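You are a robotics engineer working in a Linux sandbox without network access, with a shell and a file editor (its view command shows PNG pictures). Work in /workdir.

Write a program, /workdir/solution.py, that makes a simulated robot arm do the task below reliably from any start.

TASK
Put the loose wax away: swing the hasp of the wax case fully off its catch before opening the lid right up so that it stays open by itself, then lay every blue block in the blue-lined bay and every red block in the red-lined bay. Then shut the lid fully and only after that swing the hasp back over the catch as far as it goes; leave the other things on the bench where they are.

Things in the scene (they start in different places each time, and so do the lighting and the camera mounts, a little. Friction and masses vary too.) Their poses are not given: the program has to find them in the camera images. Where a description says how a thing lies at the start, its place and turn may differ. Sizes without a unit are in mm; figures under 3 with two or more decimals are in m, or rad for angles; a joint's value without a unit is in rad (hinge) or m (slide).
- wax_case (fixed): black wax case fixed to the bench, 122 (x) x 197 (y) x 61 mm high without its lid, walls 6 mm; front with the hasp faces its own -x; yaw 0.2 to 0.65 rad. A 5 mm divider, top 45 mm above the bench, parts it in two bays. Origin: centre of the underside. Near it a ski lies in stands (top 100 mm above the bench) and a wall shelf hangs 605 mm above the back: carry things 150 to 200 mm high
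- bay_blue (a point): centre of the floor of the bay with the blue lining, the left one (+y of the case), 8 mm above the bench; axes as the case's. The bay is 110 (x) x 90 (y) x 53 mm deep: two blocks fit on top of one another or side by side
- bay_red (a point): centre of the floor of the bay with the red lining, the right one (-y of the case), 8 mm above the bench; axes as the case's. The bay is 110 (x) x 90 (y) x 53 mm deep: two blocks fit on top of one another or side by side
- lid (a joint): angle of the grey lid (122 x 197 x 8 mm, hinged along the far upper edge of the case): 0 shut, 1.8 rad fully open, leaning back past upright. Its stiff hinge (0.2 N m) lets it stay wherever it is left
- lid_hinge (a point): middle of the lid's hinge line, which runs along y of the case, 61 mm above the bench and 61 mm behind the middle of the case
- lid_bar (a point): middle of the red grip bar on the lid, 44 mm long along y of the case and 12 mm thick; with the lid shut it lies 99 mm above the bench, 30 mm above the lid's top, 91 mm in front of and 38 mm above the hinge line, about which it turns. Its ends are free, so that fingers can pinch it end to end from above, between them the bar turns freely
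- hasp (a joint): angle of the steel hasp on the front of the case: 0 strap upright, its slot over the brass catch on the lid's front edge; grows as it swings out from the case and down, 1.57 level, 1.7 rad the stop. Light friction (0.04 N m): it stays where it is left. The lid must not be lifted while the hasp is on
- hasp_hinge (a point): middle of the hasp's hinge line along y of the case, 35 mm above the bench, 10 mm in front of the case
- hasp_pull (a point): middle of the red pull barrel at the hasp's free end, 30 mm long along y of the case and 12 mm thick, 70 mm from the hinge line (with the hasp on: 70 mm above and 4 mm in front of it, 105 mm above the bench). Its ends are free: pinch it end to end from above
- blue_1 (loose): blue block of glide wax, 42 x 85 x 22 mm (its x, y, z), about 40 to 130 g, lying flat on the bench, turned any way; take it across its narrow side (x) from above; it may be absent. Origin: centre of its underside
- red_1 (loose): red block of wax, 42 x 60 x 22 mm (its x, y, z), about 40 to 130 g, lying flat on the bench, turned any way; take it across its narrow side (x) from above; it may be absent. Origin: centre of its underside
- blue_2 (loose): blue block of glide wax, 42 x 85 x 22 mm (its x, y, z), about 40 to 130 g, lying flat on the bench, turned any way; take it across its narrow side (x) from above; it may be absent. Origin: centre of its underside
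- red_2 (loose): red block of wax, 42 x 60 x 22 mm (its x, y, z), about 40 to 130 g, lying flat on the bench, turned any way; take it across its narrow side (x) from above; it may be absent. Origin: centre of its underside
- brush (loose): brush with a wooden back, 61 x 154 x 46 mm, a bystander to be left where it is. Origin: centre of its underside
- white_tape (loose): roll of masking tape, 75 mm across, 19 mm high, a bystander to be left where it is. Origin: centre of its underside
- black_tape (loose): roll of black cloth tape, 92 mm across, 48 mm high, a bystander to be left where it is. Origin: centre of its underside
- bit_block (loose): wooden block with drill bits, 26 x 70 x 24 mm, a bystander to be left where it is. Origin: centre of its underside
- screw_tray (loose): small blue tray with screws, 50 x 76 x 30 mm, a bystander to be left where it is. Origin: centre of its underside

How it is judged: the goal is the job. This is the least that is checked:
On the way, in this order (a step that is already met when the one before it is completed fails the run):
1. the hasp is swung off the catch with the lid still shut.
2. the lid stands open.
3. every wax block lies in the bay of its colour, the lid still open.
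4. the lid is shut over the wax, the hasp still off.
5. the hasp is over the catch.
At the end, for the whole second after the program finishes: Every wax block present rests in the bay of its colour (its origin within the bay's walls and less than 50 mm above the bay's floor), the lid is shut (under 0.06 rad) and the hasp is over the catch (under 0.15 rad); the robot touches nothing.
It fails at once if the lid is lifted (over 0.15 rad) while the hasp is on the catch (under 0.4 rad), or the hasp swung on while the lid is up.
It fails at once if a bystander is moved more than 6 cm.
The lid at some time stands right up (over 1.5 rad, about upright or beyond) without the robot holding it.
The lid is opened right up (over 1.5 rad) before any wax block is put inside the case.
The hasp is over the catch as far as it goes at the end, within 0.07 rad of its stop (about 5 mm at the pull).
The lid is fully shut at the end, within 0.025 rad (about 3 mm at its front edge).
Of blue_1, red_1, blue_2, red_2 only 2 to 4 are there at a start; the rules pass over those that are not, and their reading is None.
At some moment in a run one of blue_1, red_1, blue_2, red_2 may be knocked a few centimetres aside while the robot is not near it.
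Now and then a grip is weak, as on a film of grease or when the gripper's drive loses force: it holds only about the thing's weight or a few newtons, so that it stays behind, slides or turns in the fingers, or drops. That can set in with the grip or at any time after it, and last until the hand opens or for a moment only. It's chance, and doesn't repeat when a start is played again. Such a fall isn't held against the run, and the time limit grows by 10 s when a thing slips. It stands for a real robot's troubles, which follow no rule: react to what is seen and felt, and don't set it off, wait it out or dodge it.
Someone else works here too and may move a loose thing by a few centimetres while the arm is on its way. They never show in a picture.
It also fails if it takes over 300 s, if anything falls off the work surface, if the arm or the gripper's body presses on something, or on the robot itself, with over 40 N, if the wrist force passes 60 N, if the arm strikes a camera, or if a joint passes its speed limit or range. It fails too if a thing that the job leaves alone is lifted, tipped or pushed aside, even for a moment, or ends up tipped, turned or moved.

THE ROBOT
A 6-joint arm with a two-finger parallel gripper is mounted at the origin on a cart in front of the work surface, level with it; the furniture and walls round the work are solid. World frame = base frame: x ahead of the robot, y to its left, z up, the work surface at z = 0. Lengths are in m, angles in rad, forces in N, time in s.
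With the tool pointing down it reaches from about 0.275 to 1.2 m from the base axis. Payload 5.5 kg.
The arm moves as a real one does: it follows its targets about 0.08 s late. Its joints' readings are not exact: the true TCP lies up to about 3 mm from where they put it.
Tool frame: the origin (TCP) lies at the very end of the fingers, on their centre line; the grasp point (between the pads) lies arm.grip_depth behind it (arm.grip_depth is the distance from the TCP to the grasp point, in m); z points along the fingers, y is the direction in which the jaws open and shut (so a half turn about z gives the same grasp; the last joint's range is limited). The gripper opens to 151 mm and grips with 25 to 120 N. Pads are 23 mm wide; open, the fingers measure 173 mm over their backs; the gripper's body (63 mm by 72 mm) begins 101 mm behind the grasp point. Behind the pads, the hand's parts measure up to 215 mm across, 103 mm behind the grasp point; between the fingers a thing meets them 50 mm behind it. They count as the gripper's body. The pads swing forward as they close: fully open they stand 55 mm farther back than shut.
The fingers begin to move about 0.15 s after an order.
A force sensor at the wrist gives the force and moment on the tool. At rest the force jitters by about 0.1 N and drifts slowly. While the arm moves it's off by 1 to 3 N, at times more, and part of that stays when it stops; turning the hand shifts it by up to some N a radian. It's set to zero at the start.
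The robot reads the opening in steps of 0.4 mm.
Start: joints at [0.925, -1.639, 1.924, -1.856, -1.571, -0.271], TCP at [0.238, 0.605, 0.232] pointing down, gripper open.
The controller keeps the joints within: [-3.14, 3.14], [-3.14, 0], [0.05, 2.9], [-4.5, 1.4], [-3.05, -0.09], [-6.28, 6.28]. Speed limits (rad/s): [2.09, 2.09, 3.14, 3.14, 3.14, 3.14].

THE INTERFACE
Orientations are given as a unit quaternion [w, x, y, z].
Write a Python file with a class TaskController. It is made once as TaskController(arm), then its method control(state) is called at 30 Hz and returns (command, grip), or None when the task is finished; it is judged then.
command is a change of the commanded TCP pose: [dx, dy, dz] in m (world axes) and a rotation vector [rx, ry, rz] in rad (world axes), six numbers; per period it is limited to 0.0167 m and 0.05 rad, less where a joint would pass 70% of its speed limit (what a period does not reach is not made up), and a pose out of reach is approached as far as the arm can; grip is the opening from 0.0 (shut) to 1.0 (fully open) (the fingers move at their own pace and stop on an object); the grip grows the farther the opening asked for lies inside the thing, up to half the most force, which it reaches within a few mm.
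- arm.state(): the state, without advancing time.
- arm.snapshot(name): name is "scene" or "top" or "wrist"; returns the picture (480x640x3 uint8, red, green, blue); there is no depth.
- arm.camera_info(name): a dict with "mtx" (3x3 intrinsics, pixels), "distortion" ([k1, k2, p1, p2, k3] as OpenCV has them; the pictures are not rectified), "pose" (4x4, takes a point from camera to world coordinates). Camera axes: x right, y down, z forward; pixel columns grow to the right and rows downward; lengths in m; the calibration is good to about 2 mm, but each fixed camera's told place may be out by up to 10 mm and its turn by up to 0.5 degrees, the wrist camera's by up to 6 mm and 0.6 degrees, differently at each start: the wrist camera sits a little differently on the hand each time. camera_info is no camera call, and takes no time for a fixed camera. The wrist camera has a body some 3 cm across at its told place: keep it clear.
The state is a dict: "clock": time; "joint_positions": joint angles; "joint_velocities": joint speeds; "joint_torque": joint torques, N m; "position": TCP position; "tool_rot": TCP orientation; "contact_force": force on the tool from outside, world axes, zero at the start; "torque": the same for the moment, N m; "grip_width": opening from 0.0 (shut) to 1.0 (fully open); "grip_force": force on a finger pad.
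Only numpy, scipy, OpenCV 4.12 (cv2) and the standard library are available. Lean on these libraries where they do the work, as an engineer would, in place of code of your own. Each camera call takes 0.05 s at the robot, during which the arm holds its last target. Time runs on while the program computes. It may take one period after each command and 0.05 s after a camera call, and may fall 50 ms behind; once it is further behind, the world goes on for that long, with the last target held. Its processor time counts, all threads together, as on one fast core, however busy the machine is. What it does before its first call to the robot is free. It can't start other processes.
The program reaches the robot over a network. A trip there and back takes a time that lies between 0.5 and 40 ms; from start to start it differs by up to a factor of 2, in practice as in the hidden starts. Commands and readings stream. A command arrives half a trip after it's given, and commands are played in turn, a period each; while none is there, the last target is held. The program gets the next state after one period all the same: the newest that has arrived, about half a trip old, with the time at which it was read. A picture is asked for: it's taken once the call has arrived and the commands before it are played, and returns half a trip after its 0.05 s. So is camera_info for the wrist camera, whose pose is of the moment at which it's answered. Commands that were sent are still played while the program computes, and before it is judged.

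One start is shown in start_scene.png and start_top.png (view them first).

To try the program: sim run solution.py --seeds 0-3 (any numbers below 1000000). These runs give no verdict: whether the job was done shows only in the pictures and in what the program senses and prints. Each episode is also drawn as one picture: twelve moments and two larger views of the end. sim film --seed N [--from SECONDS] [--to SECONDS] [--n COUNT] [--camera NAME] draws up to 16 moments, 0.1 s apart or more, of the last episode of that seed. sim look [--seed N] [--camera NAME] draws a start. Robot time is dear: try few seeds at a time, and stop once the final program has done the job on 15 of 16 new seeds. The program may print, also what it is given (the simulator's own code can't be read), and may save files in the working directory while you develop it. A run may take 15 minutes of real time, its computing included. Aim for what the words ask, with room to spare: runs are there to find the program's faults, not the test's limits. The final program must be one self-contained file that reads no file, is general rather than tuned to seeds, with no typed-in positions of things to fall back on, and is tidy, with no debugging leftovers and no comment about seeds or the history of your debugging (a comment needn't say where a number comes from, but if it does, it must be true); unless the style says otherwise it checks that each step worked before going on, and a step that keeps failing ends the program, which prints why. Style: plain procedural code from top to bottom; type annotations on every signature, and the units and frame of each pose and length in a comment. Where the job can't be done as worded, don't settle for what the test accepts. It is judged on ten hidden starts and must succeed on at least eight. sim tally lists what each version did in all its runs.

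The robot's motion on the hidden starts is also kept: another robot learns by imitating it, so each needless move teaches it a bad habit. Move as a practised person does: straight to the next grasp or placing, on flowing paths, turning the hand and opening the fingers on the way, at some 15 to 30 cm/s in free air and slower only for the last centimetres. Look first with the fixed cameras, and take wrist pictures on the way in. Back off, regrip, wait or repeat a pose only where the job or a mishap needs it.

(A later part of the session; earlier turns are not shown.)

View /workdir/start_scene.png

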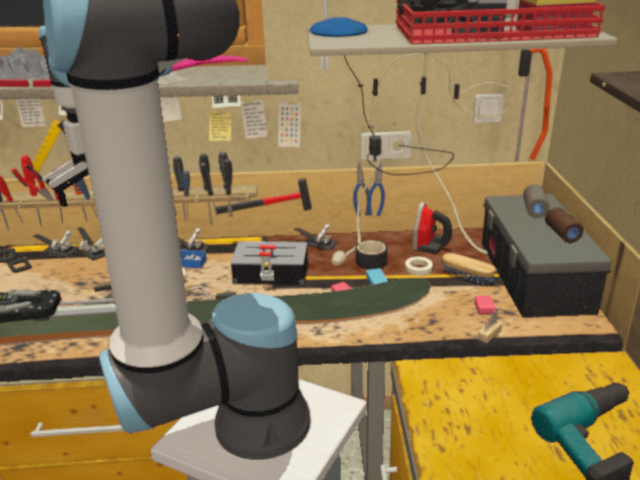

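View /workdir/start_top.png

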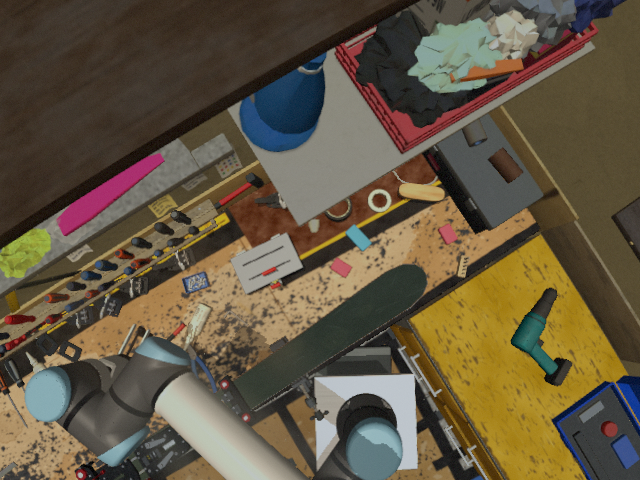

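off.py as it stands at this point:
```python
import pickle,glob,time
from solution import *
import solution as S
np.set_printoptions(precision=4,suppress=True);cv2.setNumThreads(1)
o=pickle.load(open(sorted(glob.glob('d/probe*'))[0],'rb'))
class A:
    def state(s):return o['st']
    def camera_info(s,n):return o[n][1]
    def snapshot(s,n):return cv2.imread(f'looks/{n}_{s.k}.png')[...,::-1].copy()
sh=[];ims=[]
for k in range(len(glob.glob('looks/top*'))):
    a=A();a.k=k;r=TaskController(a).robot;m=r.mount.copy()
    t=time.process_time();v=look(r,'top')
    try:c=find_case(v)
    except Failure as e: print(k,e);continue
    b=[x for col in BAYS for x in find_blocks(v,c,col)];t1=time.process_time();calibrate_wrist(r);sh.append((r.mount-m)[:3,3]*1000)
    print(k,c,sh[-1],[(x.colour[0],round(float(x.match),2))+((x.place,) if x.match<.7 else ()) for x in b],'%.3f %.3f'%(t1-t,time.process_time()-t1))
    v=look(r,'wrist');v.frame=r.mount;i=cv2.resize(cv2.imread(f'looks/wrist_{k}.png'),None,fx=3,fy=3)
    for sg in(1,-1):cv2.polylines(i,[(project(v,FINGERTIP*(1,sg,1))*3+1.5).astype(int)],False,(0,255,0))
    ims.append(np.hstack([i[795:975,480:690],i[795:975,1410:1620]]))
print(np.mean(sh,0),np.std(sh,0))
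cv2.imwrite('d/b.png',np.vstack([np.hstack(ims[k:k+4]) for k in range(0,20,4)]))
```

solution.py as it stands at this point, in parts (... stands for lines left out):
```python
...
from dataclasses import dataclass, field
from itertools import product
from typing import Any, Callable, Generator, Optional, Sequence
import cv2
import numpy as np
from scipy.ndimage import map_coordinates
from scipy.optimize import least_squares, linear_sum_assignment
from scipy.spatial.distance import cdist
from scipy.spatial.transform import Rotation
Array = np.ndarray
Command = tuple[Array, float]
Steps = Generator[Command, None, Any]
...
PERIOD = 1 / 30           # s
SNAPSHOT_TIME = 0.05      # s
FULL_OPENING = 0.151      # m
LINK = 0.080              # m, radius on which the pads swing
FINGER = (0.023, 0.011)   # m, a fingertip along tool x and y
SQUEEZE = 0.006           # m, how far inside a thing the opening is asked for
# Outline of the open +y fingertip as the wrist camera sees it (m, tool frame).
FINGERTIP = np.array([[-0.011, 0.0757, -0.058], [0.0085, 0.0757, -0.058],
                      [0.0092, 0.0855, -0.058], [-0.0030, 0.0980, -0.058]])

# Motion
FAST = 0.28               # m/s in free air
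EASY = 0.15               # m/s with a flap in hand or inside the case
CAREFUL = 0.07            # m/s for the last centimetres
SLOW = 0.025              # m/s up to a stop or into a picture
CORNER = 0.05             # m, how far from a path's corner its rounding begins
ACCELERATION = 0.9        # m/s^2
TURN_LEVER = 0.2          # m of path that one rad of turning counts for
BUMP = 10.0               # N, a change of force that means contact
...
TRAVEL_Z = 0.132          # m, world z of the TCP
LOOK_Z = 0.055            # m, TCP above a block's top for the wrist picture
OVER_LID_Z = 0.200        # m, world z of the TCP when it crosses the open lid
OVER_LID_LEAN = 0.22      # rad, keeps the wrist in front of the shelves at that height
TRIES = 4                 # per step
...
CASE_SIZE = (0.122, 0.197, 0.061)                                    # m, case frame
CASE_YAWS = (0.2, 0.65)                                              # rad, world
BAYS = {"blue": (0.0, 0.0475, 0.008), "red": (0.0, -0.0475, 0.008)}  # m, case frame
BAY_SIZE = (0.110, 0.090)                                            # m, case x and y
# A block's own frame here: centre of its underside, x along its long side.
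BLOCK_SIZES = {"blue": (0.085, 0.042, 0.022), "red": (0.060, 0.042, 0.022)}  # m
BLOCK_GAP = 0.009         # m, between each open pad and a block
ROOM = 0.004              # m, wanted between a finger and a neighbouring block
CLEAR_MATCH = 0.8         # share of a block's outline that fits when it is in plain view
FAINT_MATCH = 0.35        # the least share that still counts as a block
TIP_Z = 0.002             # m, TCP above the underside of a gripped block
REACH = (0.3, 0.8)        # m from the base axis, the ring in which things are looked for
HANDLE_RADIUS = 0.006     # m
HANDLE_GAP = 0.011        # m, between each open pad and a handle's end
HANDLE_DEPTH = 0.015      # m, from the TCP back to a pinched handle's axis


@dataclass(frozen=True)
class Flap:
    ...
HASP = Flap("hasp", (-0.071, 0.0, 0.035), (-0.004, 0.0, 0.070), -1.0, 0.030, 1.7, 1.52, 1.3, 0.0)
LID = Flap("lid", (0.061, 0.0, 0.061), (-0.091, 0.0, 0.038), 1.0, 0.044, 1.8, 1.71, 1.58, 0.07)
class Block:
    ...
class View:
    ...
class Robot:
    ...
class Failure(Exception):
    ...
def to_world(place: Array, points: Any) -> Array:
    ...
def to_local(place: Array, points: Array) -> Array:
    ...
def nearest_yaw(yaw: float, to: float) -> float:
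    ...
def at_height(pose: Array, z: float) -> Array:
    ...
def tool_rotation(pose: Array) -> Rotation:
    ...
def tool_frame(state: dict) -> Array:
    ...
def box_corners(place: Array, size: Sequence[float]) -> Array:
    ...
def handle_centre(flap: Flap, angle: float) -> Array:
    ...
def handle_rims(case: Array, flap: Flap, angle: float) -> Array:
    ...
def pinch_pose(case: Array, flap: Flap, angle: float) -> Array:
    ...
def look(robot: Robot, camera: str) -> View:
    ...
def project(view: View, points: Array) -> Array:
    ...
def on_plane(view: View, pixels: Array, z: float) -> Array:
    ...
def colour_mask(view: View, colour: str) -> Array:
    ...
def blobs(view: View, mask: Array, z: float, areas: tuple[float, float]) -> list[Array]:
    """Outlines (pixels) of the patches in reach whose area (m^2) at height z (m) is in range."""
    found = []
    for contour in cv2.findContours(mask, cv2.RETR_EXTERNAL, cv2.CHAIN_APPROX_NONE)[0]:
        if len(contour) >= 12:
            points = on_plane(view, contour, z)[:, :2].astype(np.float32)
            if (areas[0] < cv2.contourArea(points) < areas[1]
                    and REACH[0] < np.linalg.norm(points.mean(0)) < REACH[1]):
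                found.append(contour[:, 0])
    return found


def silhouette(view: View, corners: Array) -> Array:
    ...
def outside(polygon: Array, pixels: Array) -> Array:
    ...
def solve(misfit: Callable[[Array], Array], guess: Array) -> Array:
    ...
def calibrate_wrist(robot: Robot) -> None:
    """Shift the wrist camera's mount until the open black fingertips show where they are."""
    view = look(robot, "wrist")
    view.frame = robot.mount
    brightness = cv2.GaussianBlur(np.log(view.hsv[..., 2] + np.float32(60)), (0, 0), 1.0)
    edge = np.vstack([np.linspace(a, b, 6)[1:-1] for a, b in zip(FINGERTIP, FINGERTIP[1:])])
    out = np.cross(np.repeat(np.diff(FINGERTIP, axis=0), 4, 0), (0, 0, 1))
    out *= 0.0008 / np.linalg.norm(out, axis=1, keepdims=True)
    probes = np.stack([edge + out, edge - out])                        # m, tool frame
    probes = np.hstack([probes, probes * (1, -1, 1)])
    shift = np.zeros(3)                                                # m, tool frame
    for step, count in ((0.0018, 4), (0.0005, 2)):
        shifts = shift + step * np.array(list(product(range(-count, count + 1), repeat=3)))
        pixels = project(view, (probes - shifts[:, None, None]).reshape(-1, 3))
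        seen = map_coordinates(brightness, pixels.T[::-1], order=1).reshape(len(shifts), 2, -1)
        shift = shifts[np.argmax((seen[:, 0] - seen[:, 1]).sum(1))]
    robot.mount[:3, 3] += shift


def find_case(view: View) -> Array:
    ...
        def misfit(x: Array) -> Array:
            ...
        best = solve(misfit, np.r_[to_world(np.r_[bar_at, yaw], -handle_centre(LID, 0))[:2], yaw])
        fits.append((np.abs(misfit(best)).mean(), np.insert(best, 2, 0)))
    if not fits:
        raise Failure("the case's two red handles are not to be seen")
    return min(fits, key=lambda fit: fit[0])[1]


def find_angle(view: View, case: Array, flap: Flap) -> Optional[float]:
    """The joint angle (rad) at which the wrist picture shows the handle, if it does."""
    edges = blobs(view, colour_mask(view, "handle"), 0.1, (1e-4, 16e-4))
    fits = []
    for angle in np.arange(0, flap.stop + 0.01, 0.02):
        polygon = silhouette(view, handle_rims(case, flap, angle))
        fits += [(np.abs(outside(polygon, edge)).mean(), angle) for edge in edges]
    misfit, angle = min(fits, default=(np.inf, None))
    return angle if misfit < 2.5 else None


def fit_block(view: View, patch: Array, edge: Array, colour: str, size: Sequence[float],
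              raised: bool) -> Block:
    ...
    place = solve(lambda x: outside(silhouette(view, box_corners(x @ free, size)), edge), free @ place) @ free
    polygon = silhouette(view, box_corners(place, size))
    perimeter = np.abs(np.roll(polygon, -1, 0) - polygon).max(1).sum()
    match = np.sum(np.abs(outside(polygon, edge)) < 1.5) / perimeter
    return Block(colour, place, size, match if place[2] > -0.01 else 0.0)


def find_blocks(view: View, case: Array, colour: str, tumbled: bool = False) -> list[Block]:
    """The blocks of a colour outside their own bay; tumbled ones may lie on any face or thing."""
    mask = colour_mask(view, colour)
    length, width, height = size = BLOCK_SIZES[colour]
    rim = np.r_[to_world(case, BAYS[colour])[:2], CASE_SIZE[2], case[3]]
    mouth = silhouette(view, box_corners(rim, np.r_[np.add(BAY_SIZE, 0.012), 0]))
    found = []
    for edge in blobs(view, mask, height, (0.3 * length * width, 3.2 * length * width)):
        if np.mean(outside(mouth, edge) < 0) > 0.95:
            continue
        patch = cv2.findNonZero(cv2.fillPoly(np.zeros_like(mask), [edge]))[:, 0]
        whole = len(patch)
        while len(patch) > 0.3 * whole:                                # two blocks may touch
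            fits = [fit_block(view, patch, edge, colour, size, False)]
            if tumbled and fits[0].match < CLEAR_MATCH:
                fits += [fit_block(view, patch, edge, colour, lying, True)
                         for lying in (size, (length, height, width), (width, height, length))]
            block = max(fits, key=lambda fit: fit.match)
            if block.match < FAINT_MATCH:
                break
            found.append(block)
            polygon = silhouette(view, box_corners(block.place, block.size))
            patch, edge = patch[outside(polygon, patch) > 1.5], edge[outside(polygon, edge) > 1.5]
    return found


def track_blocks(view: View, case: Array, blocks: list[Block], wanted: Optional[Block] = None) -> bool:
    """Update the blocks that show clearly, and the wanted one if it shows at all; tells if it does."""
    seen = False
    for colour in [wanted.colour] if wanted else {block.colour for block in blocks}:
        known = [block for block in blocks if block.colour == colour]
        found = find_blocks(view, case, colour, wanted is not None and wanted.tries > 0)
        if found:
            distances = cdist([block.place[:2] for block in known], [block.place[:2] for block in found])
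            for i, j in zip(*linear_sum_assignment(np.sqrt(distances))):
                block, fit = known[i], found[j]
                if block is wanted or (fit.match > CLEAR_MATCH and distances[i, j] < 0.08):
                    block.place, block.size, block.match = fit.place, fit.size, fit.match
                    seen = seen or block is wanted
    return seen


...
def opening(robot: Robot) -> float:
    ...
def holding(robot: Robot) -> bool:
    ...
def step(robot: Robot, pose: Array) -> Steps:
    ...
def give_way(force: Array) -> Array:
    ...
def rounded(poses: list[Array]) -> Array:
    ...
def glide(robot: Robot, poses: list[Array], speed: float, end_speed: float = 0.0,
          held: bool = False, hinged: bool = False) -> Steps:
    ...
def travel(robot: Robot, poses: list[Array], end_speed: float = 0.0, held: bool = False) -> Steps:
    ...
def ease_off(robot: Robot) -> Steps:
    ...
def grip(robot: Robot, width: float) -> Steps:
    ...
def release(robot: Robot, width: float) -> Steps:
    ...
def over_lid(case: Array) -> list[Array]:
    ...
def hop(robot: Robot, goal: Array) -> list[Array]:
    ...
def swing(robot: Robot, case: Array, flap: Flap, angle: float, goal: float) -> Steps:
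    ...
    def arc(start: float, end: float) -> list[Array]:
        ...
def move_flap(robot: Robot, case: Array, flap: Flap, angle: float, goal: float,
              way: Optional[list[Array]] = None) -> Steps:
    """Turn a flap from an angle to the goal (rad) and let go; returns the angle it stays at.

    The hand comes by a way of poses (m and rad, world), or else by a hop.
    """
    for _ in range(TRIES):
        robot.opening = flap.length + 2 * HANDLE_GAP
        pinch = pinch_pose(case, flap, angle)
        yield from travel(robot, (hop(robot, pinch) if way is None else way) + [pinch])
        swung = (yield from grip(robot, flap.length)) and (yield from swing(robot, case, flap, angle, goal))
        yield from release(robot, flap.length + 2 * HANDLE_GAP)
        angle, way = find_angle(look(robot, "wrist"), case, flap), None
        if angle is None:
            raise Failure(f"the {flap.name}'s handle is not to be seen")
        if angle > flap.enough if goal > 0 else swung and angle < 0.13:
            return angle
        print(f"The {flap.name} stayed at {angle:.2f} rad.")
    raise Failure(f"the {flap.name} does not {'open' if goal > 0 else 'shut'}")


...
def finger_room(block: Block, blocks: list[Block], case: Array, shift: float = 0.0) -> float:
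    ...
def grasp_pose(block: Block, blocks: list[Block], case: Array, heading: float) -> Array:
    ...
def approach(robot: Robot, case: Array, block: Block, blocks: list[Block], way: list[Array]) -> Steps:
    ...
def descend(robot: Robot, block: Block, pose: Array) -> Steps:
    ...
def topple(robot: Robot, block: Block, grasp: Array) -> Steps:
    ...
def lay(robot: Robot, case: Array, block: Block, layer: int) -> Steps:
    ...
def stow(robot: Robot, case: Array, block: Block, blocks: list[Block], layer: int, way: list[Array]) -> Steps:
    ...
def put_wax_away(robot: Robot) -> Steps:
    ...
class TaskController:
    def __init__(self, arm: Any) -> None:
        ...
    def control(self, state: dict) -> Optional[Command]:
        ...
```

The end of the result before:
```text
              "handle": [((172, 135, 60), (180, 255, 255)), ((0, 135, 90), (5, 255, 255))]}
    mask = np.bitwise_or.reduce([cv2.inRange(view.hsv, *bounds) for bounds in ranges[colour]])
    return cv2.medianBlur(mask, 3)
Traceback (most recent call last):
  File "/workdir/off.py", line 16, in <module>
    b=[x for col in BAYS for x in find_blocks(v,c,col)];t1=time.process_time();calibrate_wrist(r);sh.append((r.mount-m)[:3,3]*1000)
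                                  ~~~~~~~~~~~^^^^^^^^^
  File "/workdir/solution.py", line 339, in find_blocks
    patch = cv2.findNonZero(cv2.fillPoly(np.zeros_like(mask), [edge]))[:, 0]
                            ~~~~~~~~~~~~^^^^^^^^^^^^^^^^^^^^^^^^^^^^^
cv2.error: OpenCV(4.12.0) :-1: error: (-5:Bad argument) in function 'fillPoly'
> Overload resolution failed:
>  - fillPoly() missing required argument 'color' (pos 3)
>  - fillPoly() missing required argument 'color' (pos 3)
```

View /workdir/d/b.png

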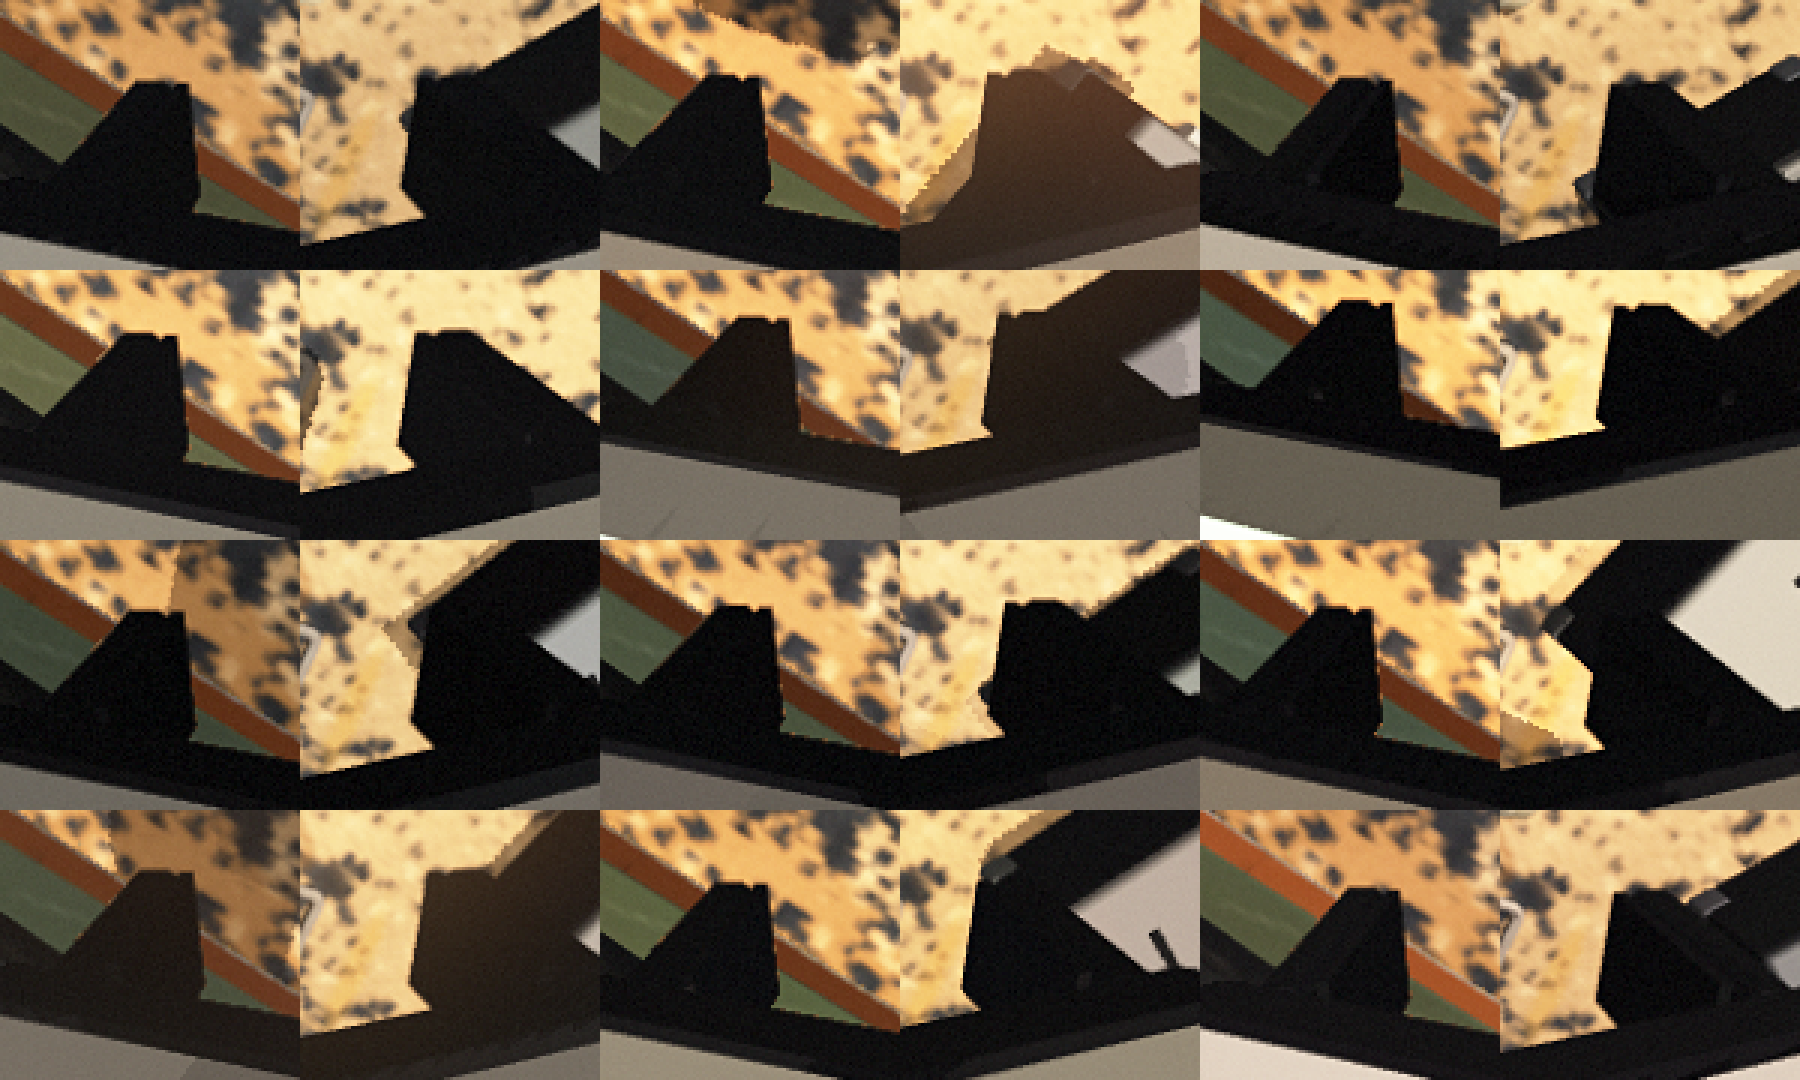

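```bash
cd /workdir; sed -i 's/np.zeros_like(mask), \[edge\]))/np.zeros_like(mask), [edge], 1))/' solution.py; grep -c "^def put_wax_away" solution.py; python3 off.py
```

View /workdir/d/b.png

```text
1
0 [0.4922 0.3155 0.     0.1982] [ 1.3 -2.3 -1.3] [('b', 0.61, array([-0.1079,  0.7873,  0.    ,  2.1372])), ('b', 0.38, array([-0.0524,  0.7246,  0.    ,  2.4418])), ('b', 0.37, array([0.2134, 0.6183, 0.    , 1.2956])), ('b', 0.4, array([0.2432, 0.6696, 0.    , 2.1328])), ('b', 0.39, array([ 0.2655, -0.5468,  0.    ,  2.7458])), ('b', 0.62, array([ 0.1765, -0.582 ,  0.    ,  0.7769])), ('b', 0.89), ('r', 0.83), ('r', 0.86)] 0.060 0.016
1 [0.4833 0.3215 0.     0.651 ] [ 0.5  3.6 -1.3] [('b', 0.63, array([-0.0881,  0.7833,  0.    ,  2.384 ])), ('b', 0.75), ('b', 0.47, array([0.2476, 0.697 , 0.    , 1.963 ])), ('b', 0.88), ('r', 0.87)] 0.049 0.014
2 [0.4858 0.2977 0.     0.2964] [ 1.8 -1.8 -2.8] [('b', 0.67, array([-0.0759,  0.7568,  0.    ,  2.2821])), ('b', 0.41, array([ 0.2959, -0.5264,  0.    ,  2.8027])), ('b', 0.58, array([ 0.2237, -0.5714,  0.    ,  0.8364])), ('b', 0.86), ('b', 0.95), ('r', 0.86), ('r', 0.9)] 0.052 0.014
3 [0.4733 0.2696 0.     0.4694] [-3.6 -1.3  2.6] [('b', 0.65, array([-0.0849,  0.7706,  0.    ,  2.167 ])), ('b', 0.36, array([-0.0342,  0.716 ,  0.    ,  2.4641])), ('b', 0.39, array([0.2346, 0.6018, 0.    , 1.013 ])), ('b', 0.37, array([0.2499, 0.6717, 0.    , 2.1429])), ('b', 0.38, array([ 0.2848, -0.5312,  0.    ,  2.7941])), ('b', 0.6, array([ 0.2131, -0.5758,  0.    ,  0.7473])), ('b', 0.86), ('b', 0.9)] 0.057 0.014
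4 [0.4758 0.3555 0.     0.2388] [-3.1 -0.5 -6.4] [('b', 0.6, array([-0.1105,  0.7413,  0.    ,  2.1934])), ('b', 0.5, array([0.1811, 0.6178, 0.    , 1.0534])), ('b', 0.42, array([0.1998, 0.6957, 0.    , 2.1801])), ('b', 0.5, array([ 0.263 , -0.5264,  0.    ,  2.6939])), ('b', 0.65, array([ 0.1868, -0.5729,  0.    ,  0.7729])), ('r', 0.89), ('r', 0.83)] 0.045 0.014
5 [0.5395 0.3234 0.     0.3106] [-6.7 -2.3 -4.6] [('b', 0.46, array([-0.053 ,  0.7357,  0.    ,  2.2434])), ('b', 0.5, array([0.2466, 0.6095, 0.    , 1.0651])), ('b', 0.39, array([0.2634, 0.6699, 0.    , 1.8811])), ('b', 0.41, array([ 0.2797, -0.5172,  0.    ,  2.7037])), ('b', 0.53, array([ 0.2064, -0.5642,  0.    ,  0.741 ])), ('b', 0.9), ('b', 0.87)] 0.063 0.014
6 [0.5312 0.3638 0.     0.3799] [-1.8 -2.3  2.3] [('b', 0.55, array([-0.0457,  0.8138,  0.    ,  2.0892])), ('b', 0.43, array([0.2537, 0.6358, 0.    , 1.2985])), ('b', 0.38, array([0.2848, 0.7011, 0.    , 2.1378])), ('b', 0.62, array([ 0.2674, -0.5102,  0.    ,  2.711 ])), ('b', 0.43, array([ 0.191 , -0.5452,  0.    ,  0.8364])), ('b', 0.88), ('b', 0.9), ('r', 0.81)] 0.055 0.014
7 [0.498  0.3424 0.     0.335 ] [-1.8  1.  -0.8] [('b', 0.69, array([-0.1107,  0.804 ,  0.    ,  2.1993])), ('b', 0.47, array([0.2163, 0.623 , 0.    , 1.0179])), ('b', 0.42, array([0.2365, 0.7073, 0.    , 2.0971])), ('b', 0.56, array([ 0.3153, -0.5144,  0.    ,  2.6916])), ('b', 0.58, array([ 0.2195, -0.5436,  0.    ,  0.8468])), ('b', 0.93), ('b', 0.88), ('r', 0.42, array([-0.0221, -0.7786,  0.    ,  1.1235]))] 0.051 0.013
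8 [0.4884 0.3923 0.     0.5748] [-1.3  1.   0.8] [('b', 0.36, array([-0.0697,  0.711 ,  0.    ,  2.7861])), ('b', 0.35, array([0.237 , 0.6032, 0.    , 0.9462])), ('b', 0.38, array([ 0.2915, -0.5231,  0.    ,  2.7108])), ('b', 0.56, array([ 0.2085, -0.5621,  0.    ,  0.8601])), ('b', 0.82), ('b', 0.72), ('r', 0.46, array([-0.0345, -0.8042,  0.    ,  1.0809])), ('r', 0.81), ('r', 0.88)] 0.057 0.013
9 [0.5504 0.334  0.     0.542 ] [-2.8 -3.1 -0.8] [('b', 0.64, array([-0.05  ,  0.7826,  0.    ,  2.1037])), ('b', 0.35, array([-0.0077,  0.7213,  0.    ,  2.1053])), ('b', 0.59, array([0.2638, 0.6008, 0.    , 1.    ])), ('b', 0.41, array([ 0.2664, -0.5352,  0.    ,  2.679 ])), ('b', 0.55, array([ 0.1887, -0.5792,  0.    ,  0.7654])), ('b', 0.91), ('b', 0.88), ('r', 0.43, array([-0.0665, -0.8138,  0.    ,  1.088 ])), ('r', 0.84), ('r', 0.82)] 0.068 0.014
10 [0.5077 0.3786 0.     0.3052] [ 1.8  3.6 -4.9] [('b', 0.55, array([-0.0911,  0.7904,  0.    ,  2.1443])), ('b', 0.36, array([-0.0377,  0.7331,  0.    ,  2.467 ])), ('b', 0.63, array([0.2348, 0.6734, 0.    , 1.0616])), ('b', 0.89), ('r', 0.82)] 0.047 0.013
11 [0.5219 0.3274 0.     0.1916] [ 2.3 -3.1 -3.6] [('b', 0.52, array([-0.1108,  0.8176,  0.    ,  2.0994])), ('b', 0.46, array([-0.0598,  0.7523,  0.    ,  2.4122])), ('b', 0.36, array([0.2188, 0.6696, 0.    , 1.2823])), ('b', 0.5, array([0.2124, 0.6106, 0.    , 0.9326])), ('b', 0.52, array([ 0.2385, -0.5331,  0.    ,  2.6062])), ('b', 0.59, array([ 0.1587, -0.5788,  0.    ,  0.7809])), ('b', 0.94), ('b', 0.88), ('r', 0.82), ('r', 0.85)] 0.053 0.014
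12 [0.5375 0.3384 0.     0.2302] [-4.1  0.   1. ] [('b', 0.56, array([-0.0515,  0.8127,  0.    ,  2.1082])), ('b', 0.36, array([-0.0127,  0.7538,  0.    ,  2.0899])), ('b', 0.49, array([0.2588, 0.6321, 0.    , 1.0254])), ('b', 0.36, array([0.2788, 0.6972, 0.    , 2.1329])), ('b', 0.44, array([ 0.2542, -0.4964,  0.    ,  2.66  ])), ('b', 0.56, array([ 0.1779, -0.5353,  0.    ,  0.7844])), ('b', 0.88), ('b', 0.83), ('r', 0.39, array([-0.0717, -0.7613,  0.    ,  1.0847])), ('r', 0.82), ('r', 0.86)] 0.060 0.013
13 [0.5015 0.3295 0.     0.3006] [-1.8 -3.6 -1.8] [('b', 0.58, array([-0.0901,  0.7866,  0.    ,  2.1344])), ('b', 0.38, array([-0.0399,  0.7299,  0.    ,  2.3884])), ('b', 0.54, array([ 0.2197, -0.5851,  0.    ,  0.913 ])), ('b', 0.45, array([0.2331, 0.6098, 0.    , 1.0168])), ('b', 0.48, array([0.252 , 0.6862, 0.    , 2.2346])), ('b', 0.38, array([ 0.2988, -0.5542,  0.    ,  2.8642])), ('b', 0.9), ('b', 0.89), ('r', 0.89)] 0.049 0.014
14 [0.5014 0.3232 0.     0.5942] [ 0.  -1.8 -1.3] [('b', 0.84), ('b', 0.49, array([0.2106, 0.6232, 0.    , 1.0593])), ('b', 0.5, array([0.2304, 0.699 , 0.    , 2.2944])), ('b', 0.55, array([ 0.2917, -0.5582,  0.    ,  2.7799])), ('b', 0.72), ('b', 0.92), ('b', 0.86), ('r', 0.9)] 0.058 0.013
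15 [0.5157 0.3479 0.     0.1608] [-3.1  5.4  1.8] [('b', 0.52, array([-0.0948,  0.8124,  0.    ,  2.0789])), ('b', 0.41, array([-0.0469,  0.7563,  0.    ,  2.4454])), ('b', 0.36, array([0.2519, 0.692 , 0.    , 1.7067])), ('b', 0.89), ('b', 0.9), ('r', 0.85), ('r', 0.84)] 0.052 0.015
16 [0.5404 0.2894 0.     0.3445] [0.5 0.  1.3] [('b', 0.59, array([-0.0586,  0.7738,  0.    ,  2.1318])), ('b', 0.36, array([-0.0115,  0.7205,  0.    ,  2.4514])), ('b', 0.55, array([0.2576, 0.6074, 0.    , 1.04  ])), ('b', 0.47, array([ 0.2787, -0.526 ,  0.    ,  2.7225])), ('b', 0.56, array([ 0.2051, -0.57  ,  0.    ,  0.7891])), ('b', 0.87), ('b', 0.88), ('r', 0.44, array([-0.0417, -0.8044,  0.    ,  1.0908])), ('r', 0.87), ('r', 0.85)] 0.060 0.014
17 [0.4858 0.2779 0.     0.3832] [-6.4  0.   2.3] [('b', 0.85), ('b', 0.88), ('r', 0.85)] 0.031 0.015
18 [0.5143 0.3542 0.     0.2058] [ 0.5 -1.8  2.6] [('b', 0.59, array([-0.0619,  0.7691,  0.    ,  2.2078])), ('b', 0.47, array([0.257 , 0.6121, 0.    , 1.0736])), ('b', 0.42, array([ 0.2739, -0.535 ,  0.    ,  2.7547])), ('b', 0.62, array([ 0.199 , -0.5792,  0.    ,  0.7847])), ('b', 0.87), ('r', 0.88)] 0.047 0.014
19 [0.5011 0.3674 0.     0.2478] [-1.8  2.3 -2.6] [('b', 0.58, array([-0.0826,  0.7836,  0.    ,  2.1356])), ('b', 0.64, array([0.241 , 0.6708, 0.    , 1.2447])), ('b', 0.37, array([ 0.2884, -0.522 ,  0.    ,  2.7244])), ('b', 0.59, array([ 0.2097, -0.5644,  0.    ,  0.7174])), ('b', 0.87), ('r', 0.8)] 0.041 0.013
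20 [0.4858 0.3185 0.     0.4677] [-2.3 -0.8 -0.8] [('b', 0.67, array([-0.107 ,  0.7767,  0.    ,  2.3184])), ('b', 0.46, array([0.2137, 0.6054, 0.    , 1.0543])), ('b', 0.46, array([0.2336, 0.6836, 0.    , 2.221 ])), ('b', 0.85), ('b', 0.93), ('r', 0.91), ('r', 0.73)] 0.052 0.014
21 [0.4803 0.3943 0.     0.236 ] [-4.9 -1.8  0.8] [('b', 0.6, array([0.2284, 0.6939, 0.    , 0.9538])), ('b', 0.62, array([ 0.2619, -0.5068,  0.    ,  2.6743])), ('b', 0.6, array([ 0.1639, -0.531 ,  0.    ,  0.8253])), ('b', 0.84), ('b', 0.9), ('r', 0.38, array([-0.0889, -0.7611,  0.    ,  1.0576])), ('r', 0.76), ('r', 0.91)] 0.051 0.014
22 [0.5036 0.35   0.     0.4819] [ 0.  -1.3 -4.4] [('b', 0.68, array([0.22  , 0.6076, 0.    , 0.9801])), ('b', 0.48, array([0.2382, 0.6779, 0.    , 1.9357])), ('b', 0.44, array([ 0.2424, -0.5145,  0.    ,  2.7533])), ('b', 0.58, array([ 0.1702, -0.5566,  0.    ,  0.7534])), ('b', 0.86), ('b', 0.91), ('r', 0.45, array([-0.0783, -0.7849,  0.    ,  1.1269])), ('r', 0.84), ('r', 0.77)] 0.062 0.014
23 [0.5001 0.3436 0.     0.2376] [-0.8 -1.3  2.6] [('b', 0.63, array([-0.0533,  0.8207,  0.    ,  2.1555])), ('b', 0.35, array([-0.0042,  0.7637,  0.    ,  2.4491])), ('b', 0.42, array([0.2693, 0.6512, 0.    , 1.0265])), ('b', 0.35, array([0.2887, 0.7016, 0.    , 1.7865])), ('b', 0.54, array([ 0.2752, -0.4851,  0.    ,  2.6431])), ('b', 0.57, array([ 0.1905, -0.5186,  0.    ,  0.7777])), ('b', 0.9), ('r', 0.89)] 0.045 0.013
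[-1.5667 -0.5083 -0.8042] [2.4373 2.2651 2.6286]
```

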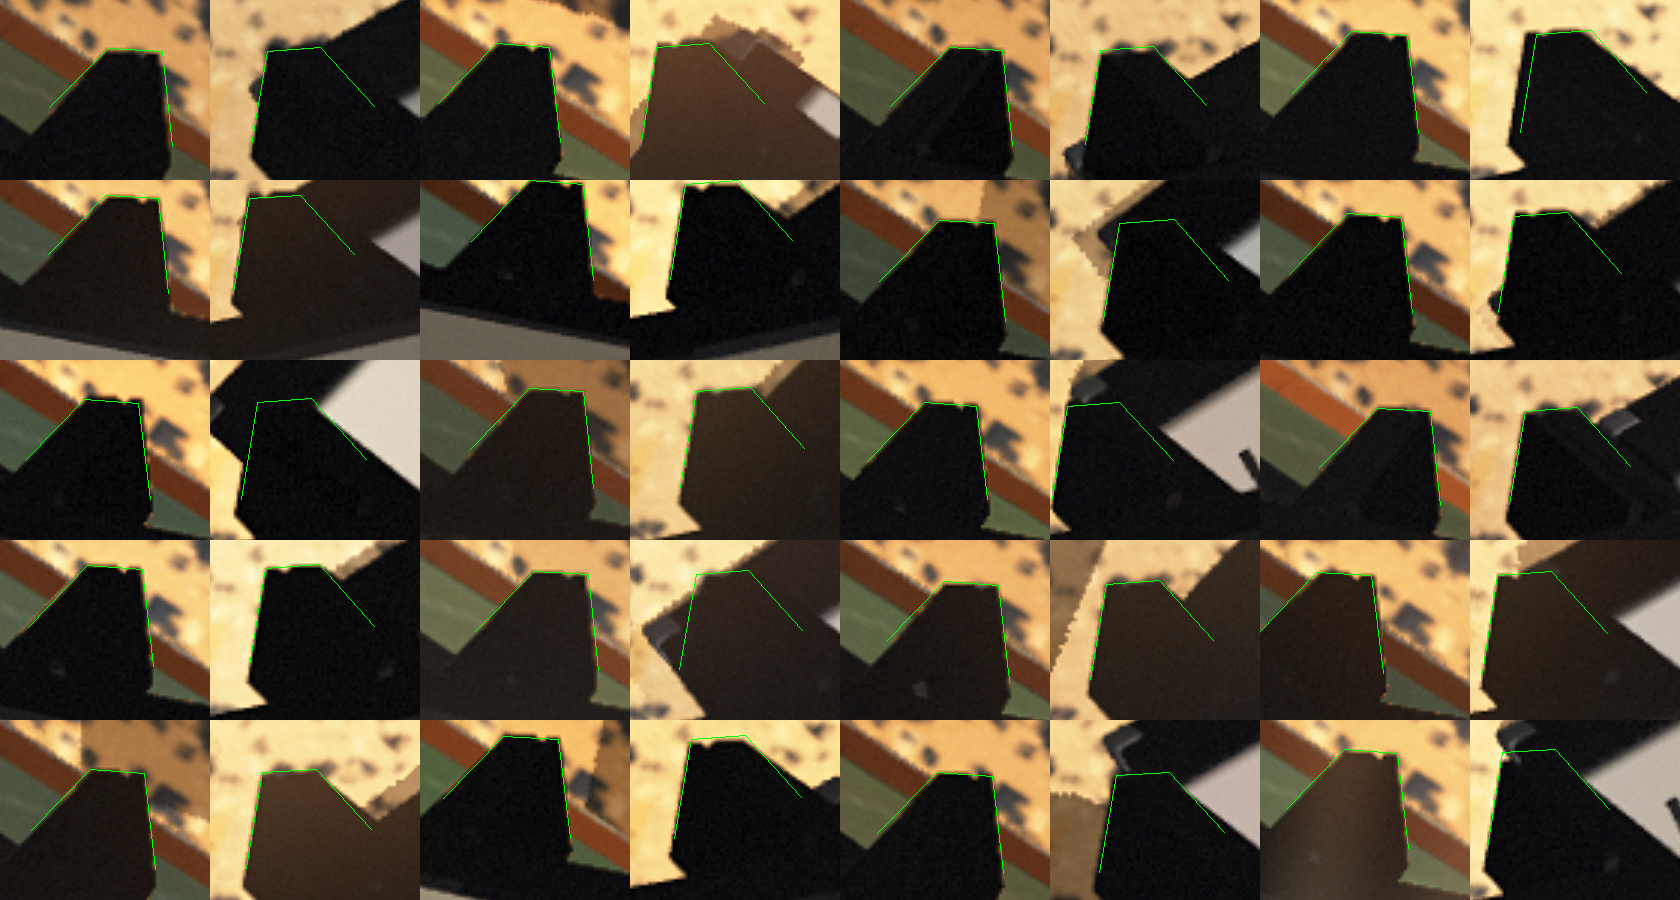

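```bash
cd /workdir; cat > ed.py <<'E'
def edit(*pairs):
    s=open('/workdir/solution.py').read()
    for a,b in pairs:
        assert s.count(a)==1,(s.count(a),a)
        s=s.replace(a,b)
    open('/workdir/solution.py','w').write(s)
E
python3 - <<'E'
from ed import edit
edit(("""[[-0.011, 0.0757, -0.058], [0.0085, 0.0757, -0.058],
                      [0.0092, 0.0855, -0.058], [-0.0030, 0.0980, -0.058]])""","[[-0.012, 0.0757, -0.058], [0.0097, 0.0757, -0.058], [0.0102, 0.0855, -0.058]])"),
("np.linspace(a, b, 6)","np.linspace(a, b, 8)"),("axis=0), 4, 0)","axis=0), 6, 0)"),
("REACH = (0.3, 0.8)        # m from the base axis, the ring in which things are looked for","REACH = (0.3, 0.8)        # m from the base axis, and ...\nBEARING = 0.9             # rad either side of world x: the sector searched for things"),
("""            if (areas[0] < cv2.contourArea(points) < areas[1]
                    and REACH[0] < np.linalg.norm(points.mean(0)) < REACH[1]):""","""            x, y = points.mean(0)
            if (areas[0] < cv2.contourArea(points) < areas[1]
                    and REACH[0] < np.hypot(x, y) < REACH[1] and abs(np.arctan2(y, x)) < BEARING):"""))
E
cat > harness.txt <<'E'

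# ---- development logging
import pickle as _p, time as _t, traceback as _tb
np.set_printoptions(precision=4, suppress=True, linewidth=200)
_L={'st':[],'views':[]}; _R=[None]
def _now(): return _R[0].state['clock']
_look=look
def look(robot,camera):
    v=_look(robot,camera); _L['views'].append((_now(),camera,v.hsv,v.mtx,v.distortion,v.frame.copy())); return v
def _wrap(name,show):
    f=globals()[name]
    def g(*a,**k):
        r=f(*a,**k); s=show(a,r)
        if s is not None: print('%.2f'%_now(),name,s)
        return r
    globals()[name]=g
def _c(a,r): _L['case']=r; return r
_wrap('find_case',_c); _wrap('find_angle',lambda a,r:(a[2].name,r and round(float(r),2)))
_wrap('find_blocks',lambda a,r:' '.join('%s%s%s m%.2f'%(b.colour[0],b.place.round(3),'' if b.size[2]<.03 else b.size,b.match) for b in r) if r and _VERB else None)
_VERB=1
_T=TaskController
class TaskController(_T):
    def control(s,st):
        _R[0]=s.robot
        try: r=_T.control(s,st)
        except Exception: print(_tb.format_exc()); r=None
        g=s.steps; n=[]
        while g is not None: n.append(g.__name__); g=g.gi_yieldfrom
        _L['st'].append((st,s.robot.pose.copy(),s.robot.opening,'/'.join(n[1:])))
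        if r is None:
            _L['mount']=s.robot.mount
            f='/workdir/d/log_%d.pkl'%(_t.time()*1000%1e8); _p.dump(_L,open(f,'wb')); print(f)
        return r if '_meddle' not in globals() or r is None else _meddle(s,st,r,n)
E
cat > go.sh <<'E'
cd /workdir; (cat solution.py harness.txt; echo "_VERB=${V:-1}"; [ -n "$2" ] && cat $2) > dev.py; sim run dev.py --seeds $1 | tee -a runs.txt
E
cat > show.py <<'E'
import sys,pickle,glob,os,numpy as np,cv2,itertools
np.set_printoptions(precision=1,suppress=True,linewidth=200)
f=sys.argv[1] if sys.argv[1]!='last' else max(glob.glob('d/log_*'),key=os.path.getmtime)
L=pickle.load(open(f,'rb'))
if len(sys.argv)>2:
    for st,p,o,n in L['st'][::int(sys.argv[4]) if len(sys.argv)>4 else 1]:
        if float(sys.argv[2])<=st['clock']<=float(sys.argv[3]):print('%.2f'%st['clock'],n,st['position']*1e3,(p[:3]-st['position'])*1e3,'F',st['contact_force'],'w %.1f/%.0f g %.0f'%(st['grip_width']*151,o*1e3,st['grip_force']))
else:
    for n,g in itertools.groupby(L['st'],lambda x:x[3]):
        g=list(g);F=np.array([x[0]['contact_force'] for x in g]);st=g[-1][0]
        print('%.2f-%.2f'%(g[0][0]['clock'],st['clock']),n,st['position']*1e3,'Fmax',F[np.argmax((F**2).sum(1))],'Fend',F[-1],'w %.1f g %.0f'%(st['grip_width']*151,st['grip_force']))
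    ims=[cv2.putText(cv2.cvtColor(v[2],cv2.COLOR_HSV2BGR)[80:400,130:560].copy(),'%.1f'%v[0],(5,20),0,.7,(0,255,0),2) for v in L['views'] if v[1]=='wrist'][1:]
    while len(ims)%4:ims.append(ims[0]*0)
    cv2.imwrite('d/a.png',np.vstack([np.hstack(ims[k:k+4]) for k in range(0,len(ims),4)]))
E
python3 off.py | tail -8; bash go.sh 0; python3 show.py last
```

View /workdir/d/a.png

```text
17 [0.4858 0.2779 0.     0.3832] [-4.9  0.   1.8] [('b', 0.85), ('b', 0.88), ('r', 0.85)] 0.028 0.013
18 [0.5143 0.3542 0.     0.2058] [ 1.8 -1.3  2.3] [('b', 0.87), ('r', 0.88)] 0.023 0.014
19 [0.5011 0.3674 0.     0.2478] [ 0.   2.3 -2.6] [('b', 0.87), ('r', 0.8)] 0.022 0.014
20 [0.4858 0.3185 0.     0.4677] [-1.8 -0.5  0.8] [('b', 0.85), ('b', 0.93), ('r', 0.91), ('r', 0.73)] 0.031 0.013
21 [0.4803 0.3943 0.     0.236 ] [-3.1 -1.3 -0.5] [('b', 0.84), ('b', 0.9), ('r', 0.76), ('r', 0.91)] 0.033 0.014
22 [0.5036 0.35   0.     0.4819] [ 0.8 -1.3 -4.4] [('b', 0.86), ('b', 0.91), ('r', 0.84), ('r', 0.77)] 0.030 0.015
23 [0.5001 0.3436 0.     0.2376] [ 0.  -1.3  2.6] [('b', 0.9), ('r', 0.89)] 0.024 0.014
[-0.5083 -0.375  -0.8583] [2.2537 2.156  2.4831]
seed 0: ran (13.41 s)
  peaks (forces smoothed over 0.04 s; joint_speed as a share of its limit): {'wrist_N': 20.85, 'joint_speed': 0.4}
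  printed:
    0.01 find_case [0.4922 0.3155 0.     0.1982]
    0.01 find_blocks b[ 0.54  -0.038  0.     0.584] m0.89
    0.01 find_blocks r[ 0.607 -0.286  0.     0.451] m0.81 r[0.618 0.036 0.    1.359] m0.86
    1.92 find_case [0.4825 0.3145 0.     0.2057]
    3.77 find_angle ('hasp', 1.46)
    5.51 find_angle ('lid', np.float64(0.0))
    The lid stayed at 0.00 rad.
    7.93 find_angle ('lid', 1.7)
    7.93 find_blocks r[ 0.607 -0.285  0.     0.452] m0.81 r[0.618 0.036 0.    1.353] m0.86
    7.93 find_blocks b[0.408 0.403 0.    1.488] m0.69 b[ 0.54  -0.038  0.     0.584] m0.89 b[0.571 0.13  0.    0.429] m0.50
    10.47 find_blocks r[0.61  0.035 0.    1.37 ] m0.81
    Giving up: the hand met something in what should be free air.
    /workdir/d/log_17035368.pkl
seed 0 drawn, picture: /workdir/pics/film_3_0.png
1 run
0.01-1.88 travel/glide/step [418.2 301.5 143.1] Fmax [ 5.4 -4.8 -1.3] Fend [ 4.9 -4.3 -1.8] w 52.1 g 0
1.92-2.31 move_flap/travel/glide/step [409.4 299.2 100.9] Fmax [ 5.  -3.7 -1.6] Fend [ 3.2 -2.3 -0.6] w 52.1 g 0
2.34-2.71 move_flap/grip/step [409.8 299.1  90.6] Fmax [ 2.6 -7.5 22.1] Fend [ 3.2 -6.5  7.3] w 27.0 g 61
2.74-3.54 move_flap/swing/glide/step [346.2 285.9  28. ] Fmax [14.2 -3.  -1.1] Fend [ 7.4 -6.4  5.1] w 27.0 g 62
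3.58-3.74 move_flap/release/step [345.8 285.8  19.9] Fmax [ 9.6 -5.3  5.6] Fend [ 8.3 -5.7  5.7] w 27.7 g 51
3.77-4.78 move_flap/travel/glide/step [451.4 307.9  94.3] Fmax [ 6.9 -3.3  0.7] Fend [ 5.3 -3.4 -0.5] w 66.0 g 0
4.81-5.17 move_flap/grip/step [453.3 308.1  84.4] Fmax [-13.5 -12.7  28.6] Fend [ -5.4 -10.5  16.8] w 41.6 g 59
5.21-5.28 move_flap/swing/glide/step [453.3 308.1  84.6] Fmax [ -4.7 -10.1  15.6] Fend [-2.9 -9.2  8.6] w 41.2 g 60
5.31-5.47 move_flap/release/step [455.1 308.4  88.7] Fmax [ 3.1 -7.  -5.9] Fend [ 3.9 -6.5 -5.5] w 41.9 g 49
5.51-6.03 move_flap/travel/glide/step [453.2 308.4  91.2] Fmax [ 4.5 -3.7  9.2] Fend [ 3.8 -3.1 -1.7] w 66.0 g 0
6.07-6.43 move_flap/grip/step [452.9 308.1  83.8] Fmax [-3.3 -8.1  2.6] Fend [ 0.8 -7.3  2.1] w 41.6 g 64
6.47-7.70 move_flap/swing/glide/step [586.5 335.8 131.5] Fmax [  9.3  -5.5 -16.4] Fend [-3.  -7.4  0.4] w 41.6 g 64
7.73-7.90 move_flap/release/step [592.5 337.1 128.3] Fmax [-2.8 -7.5 -6.5] Fend [-2.8 -7.5 -6.5] w 42.3 g 49
7.93-10.44 stow/approach/travel/glide/step [617.5  36.5  88.1] Fmax [ 5.7 -3.1  0.7] Fend [-1.   0.8 -1.7] w 60.1 g 0
10.47-11.30 stow/descend/glide/step [609.9  34.6   7.3] Fmax [-1.5 -0.7 -3.7] Fend [-1.5 -0.4  0.3] w 60.1 g 0
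11.33-11.70 stow/grip/step [610.6  34.5   2.5] Fmax [-3.7  0.  21.7] Fend [-1.   0.3  6.9] w 39.4 g 62
11.73-12.00 stow/lay/travel/glide/step [609.3  34.7  21.3] Fmax [-0.9  0.4  6.9] Fend [-0.6 -0.7 -3. ] w 39.4 g 61
12.03-12.07 stow/lay/travel/ease_off/step [609.4  34.7  35.6] Fmax [-1.3 -0.9 -3.1] Fend [-3.2  0.  -1. ] w 39.4 g 61
12.10-12.10  [610.7  34.5  40.7] Fmax [-0.1  0.3 13.8] Fend [-0.1  0.3 13.8] w 39.4 g 61
```

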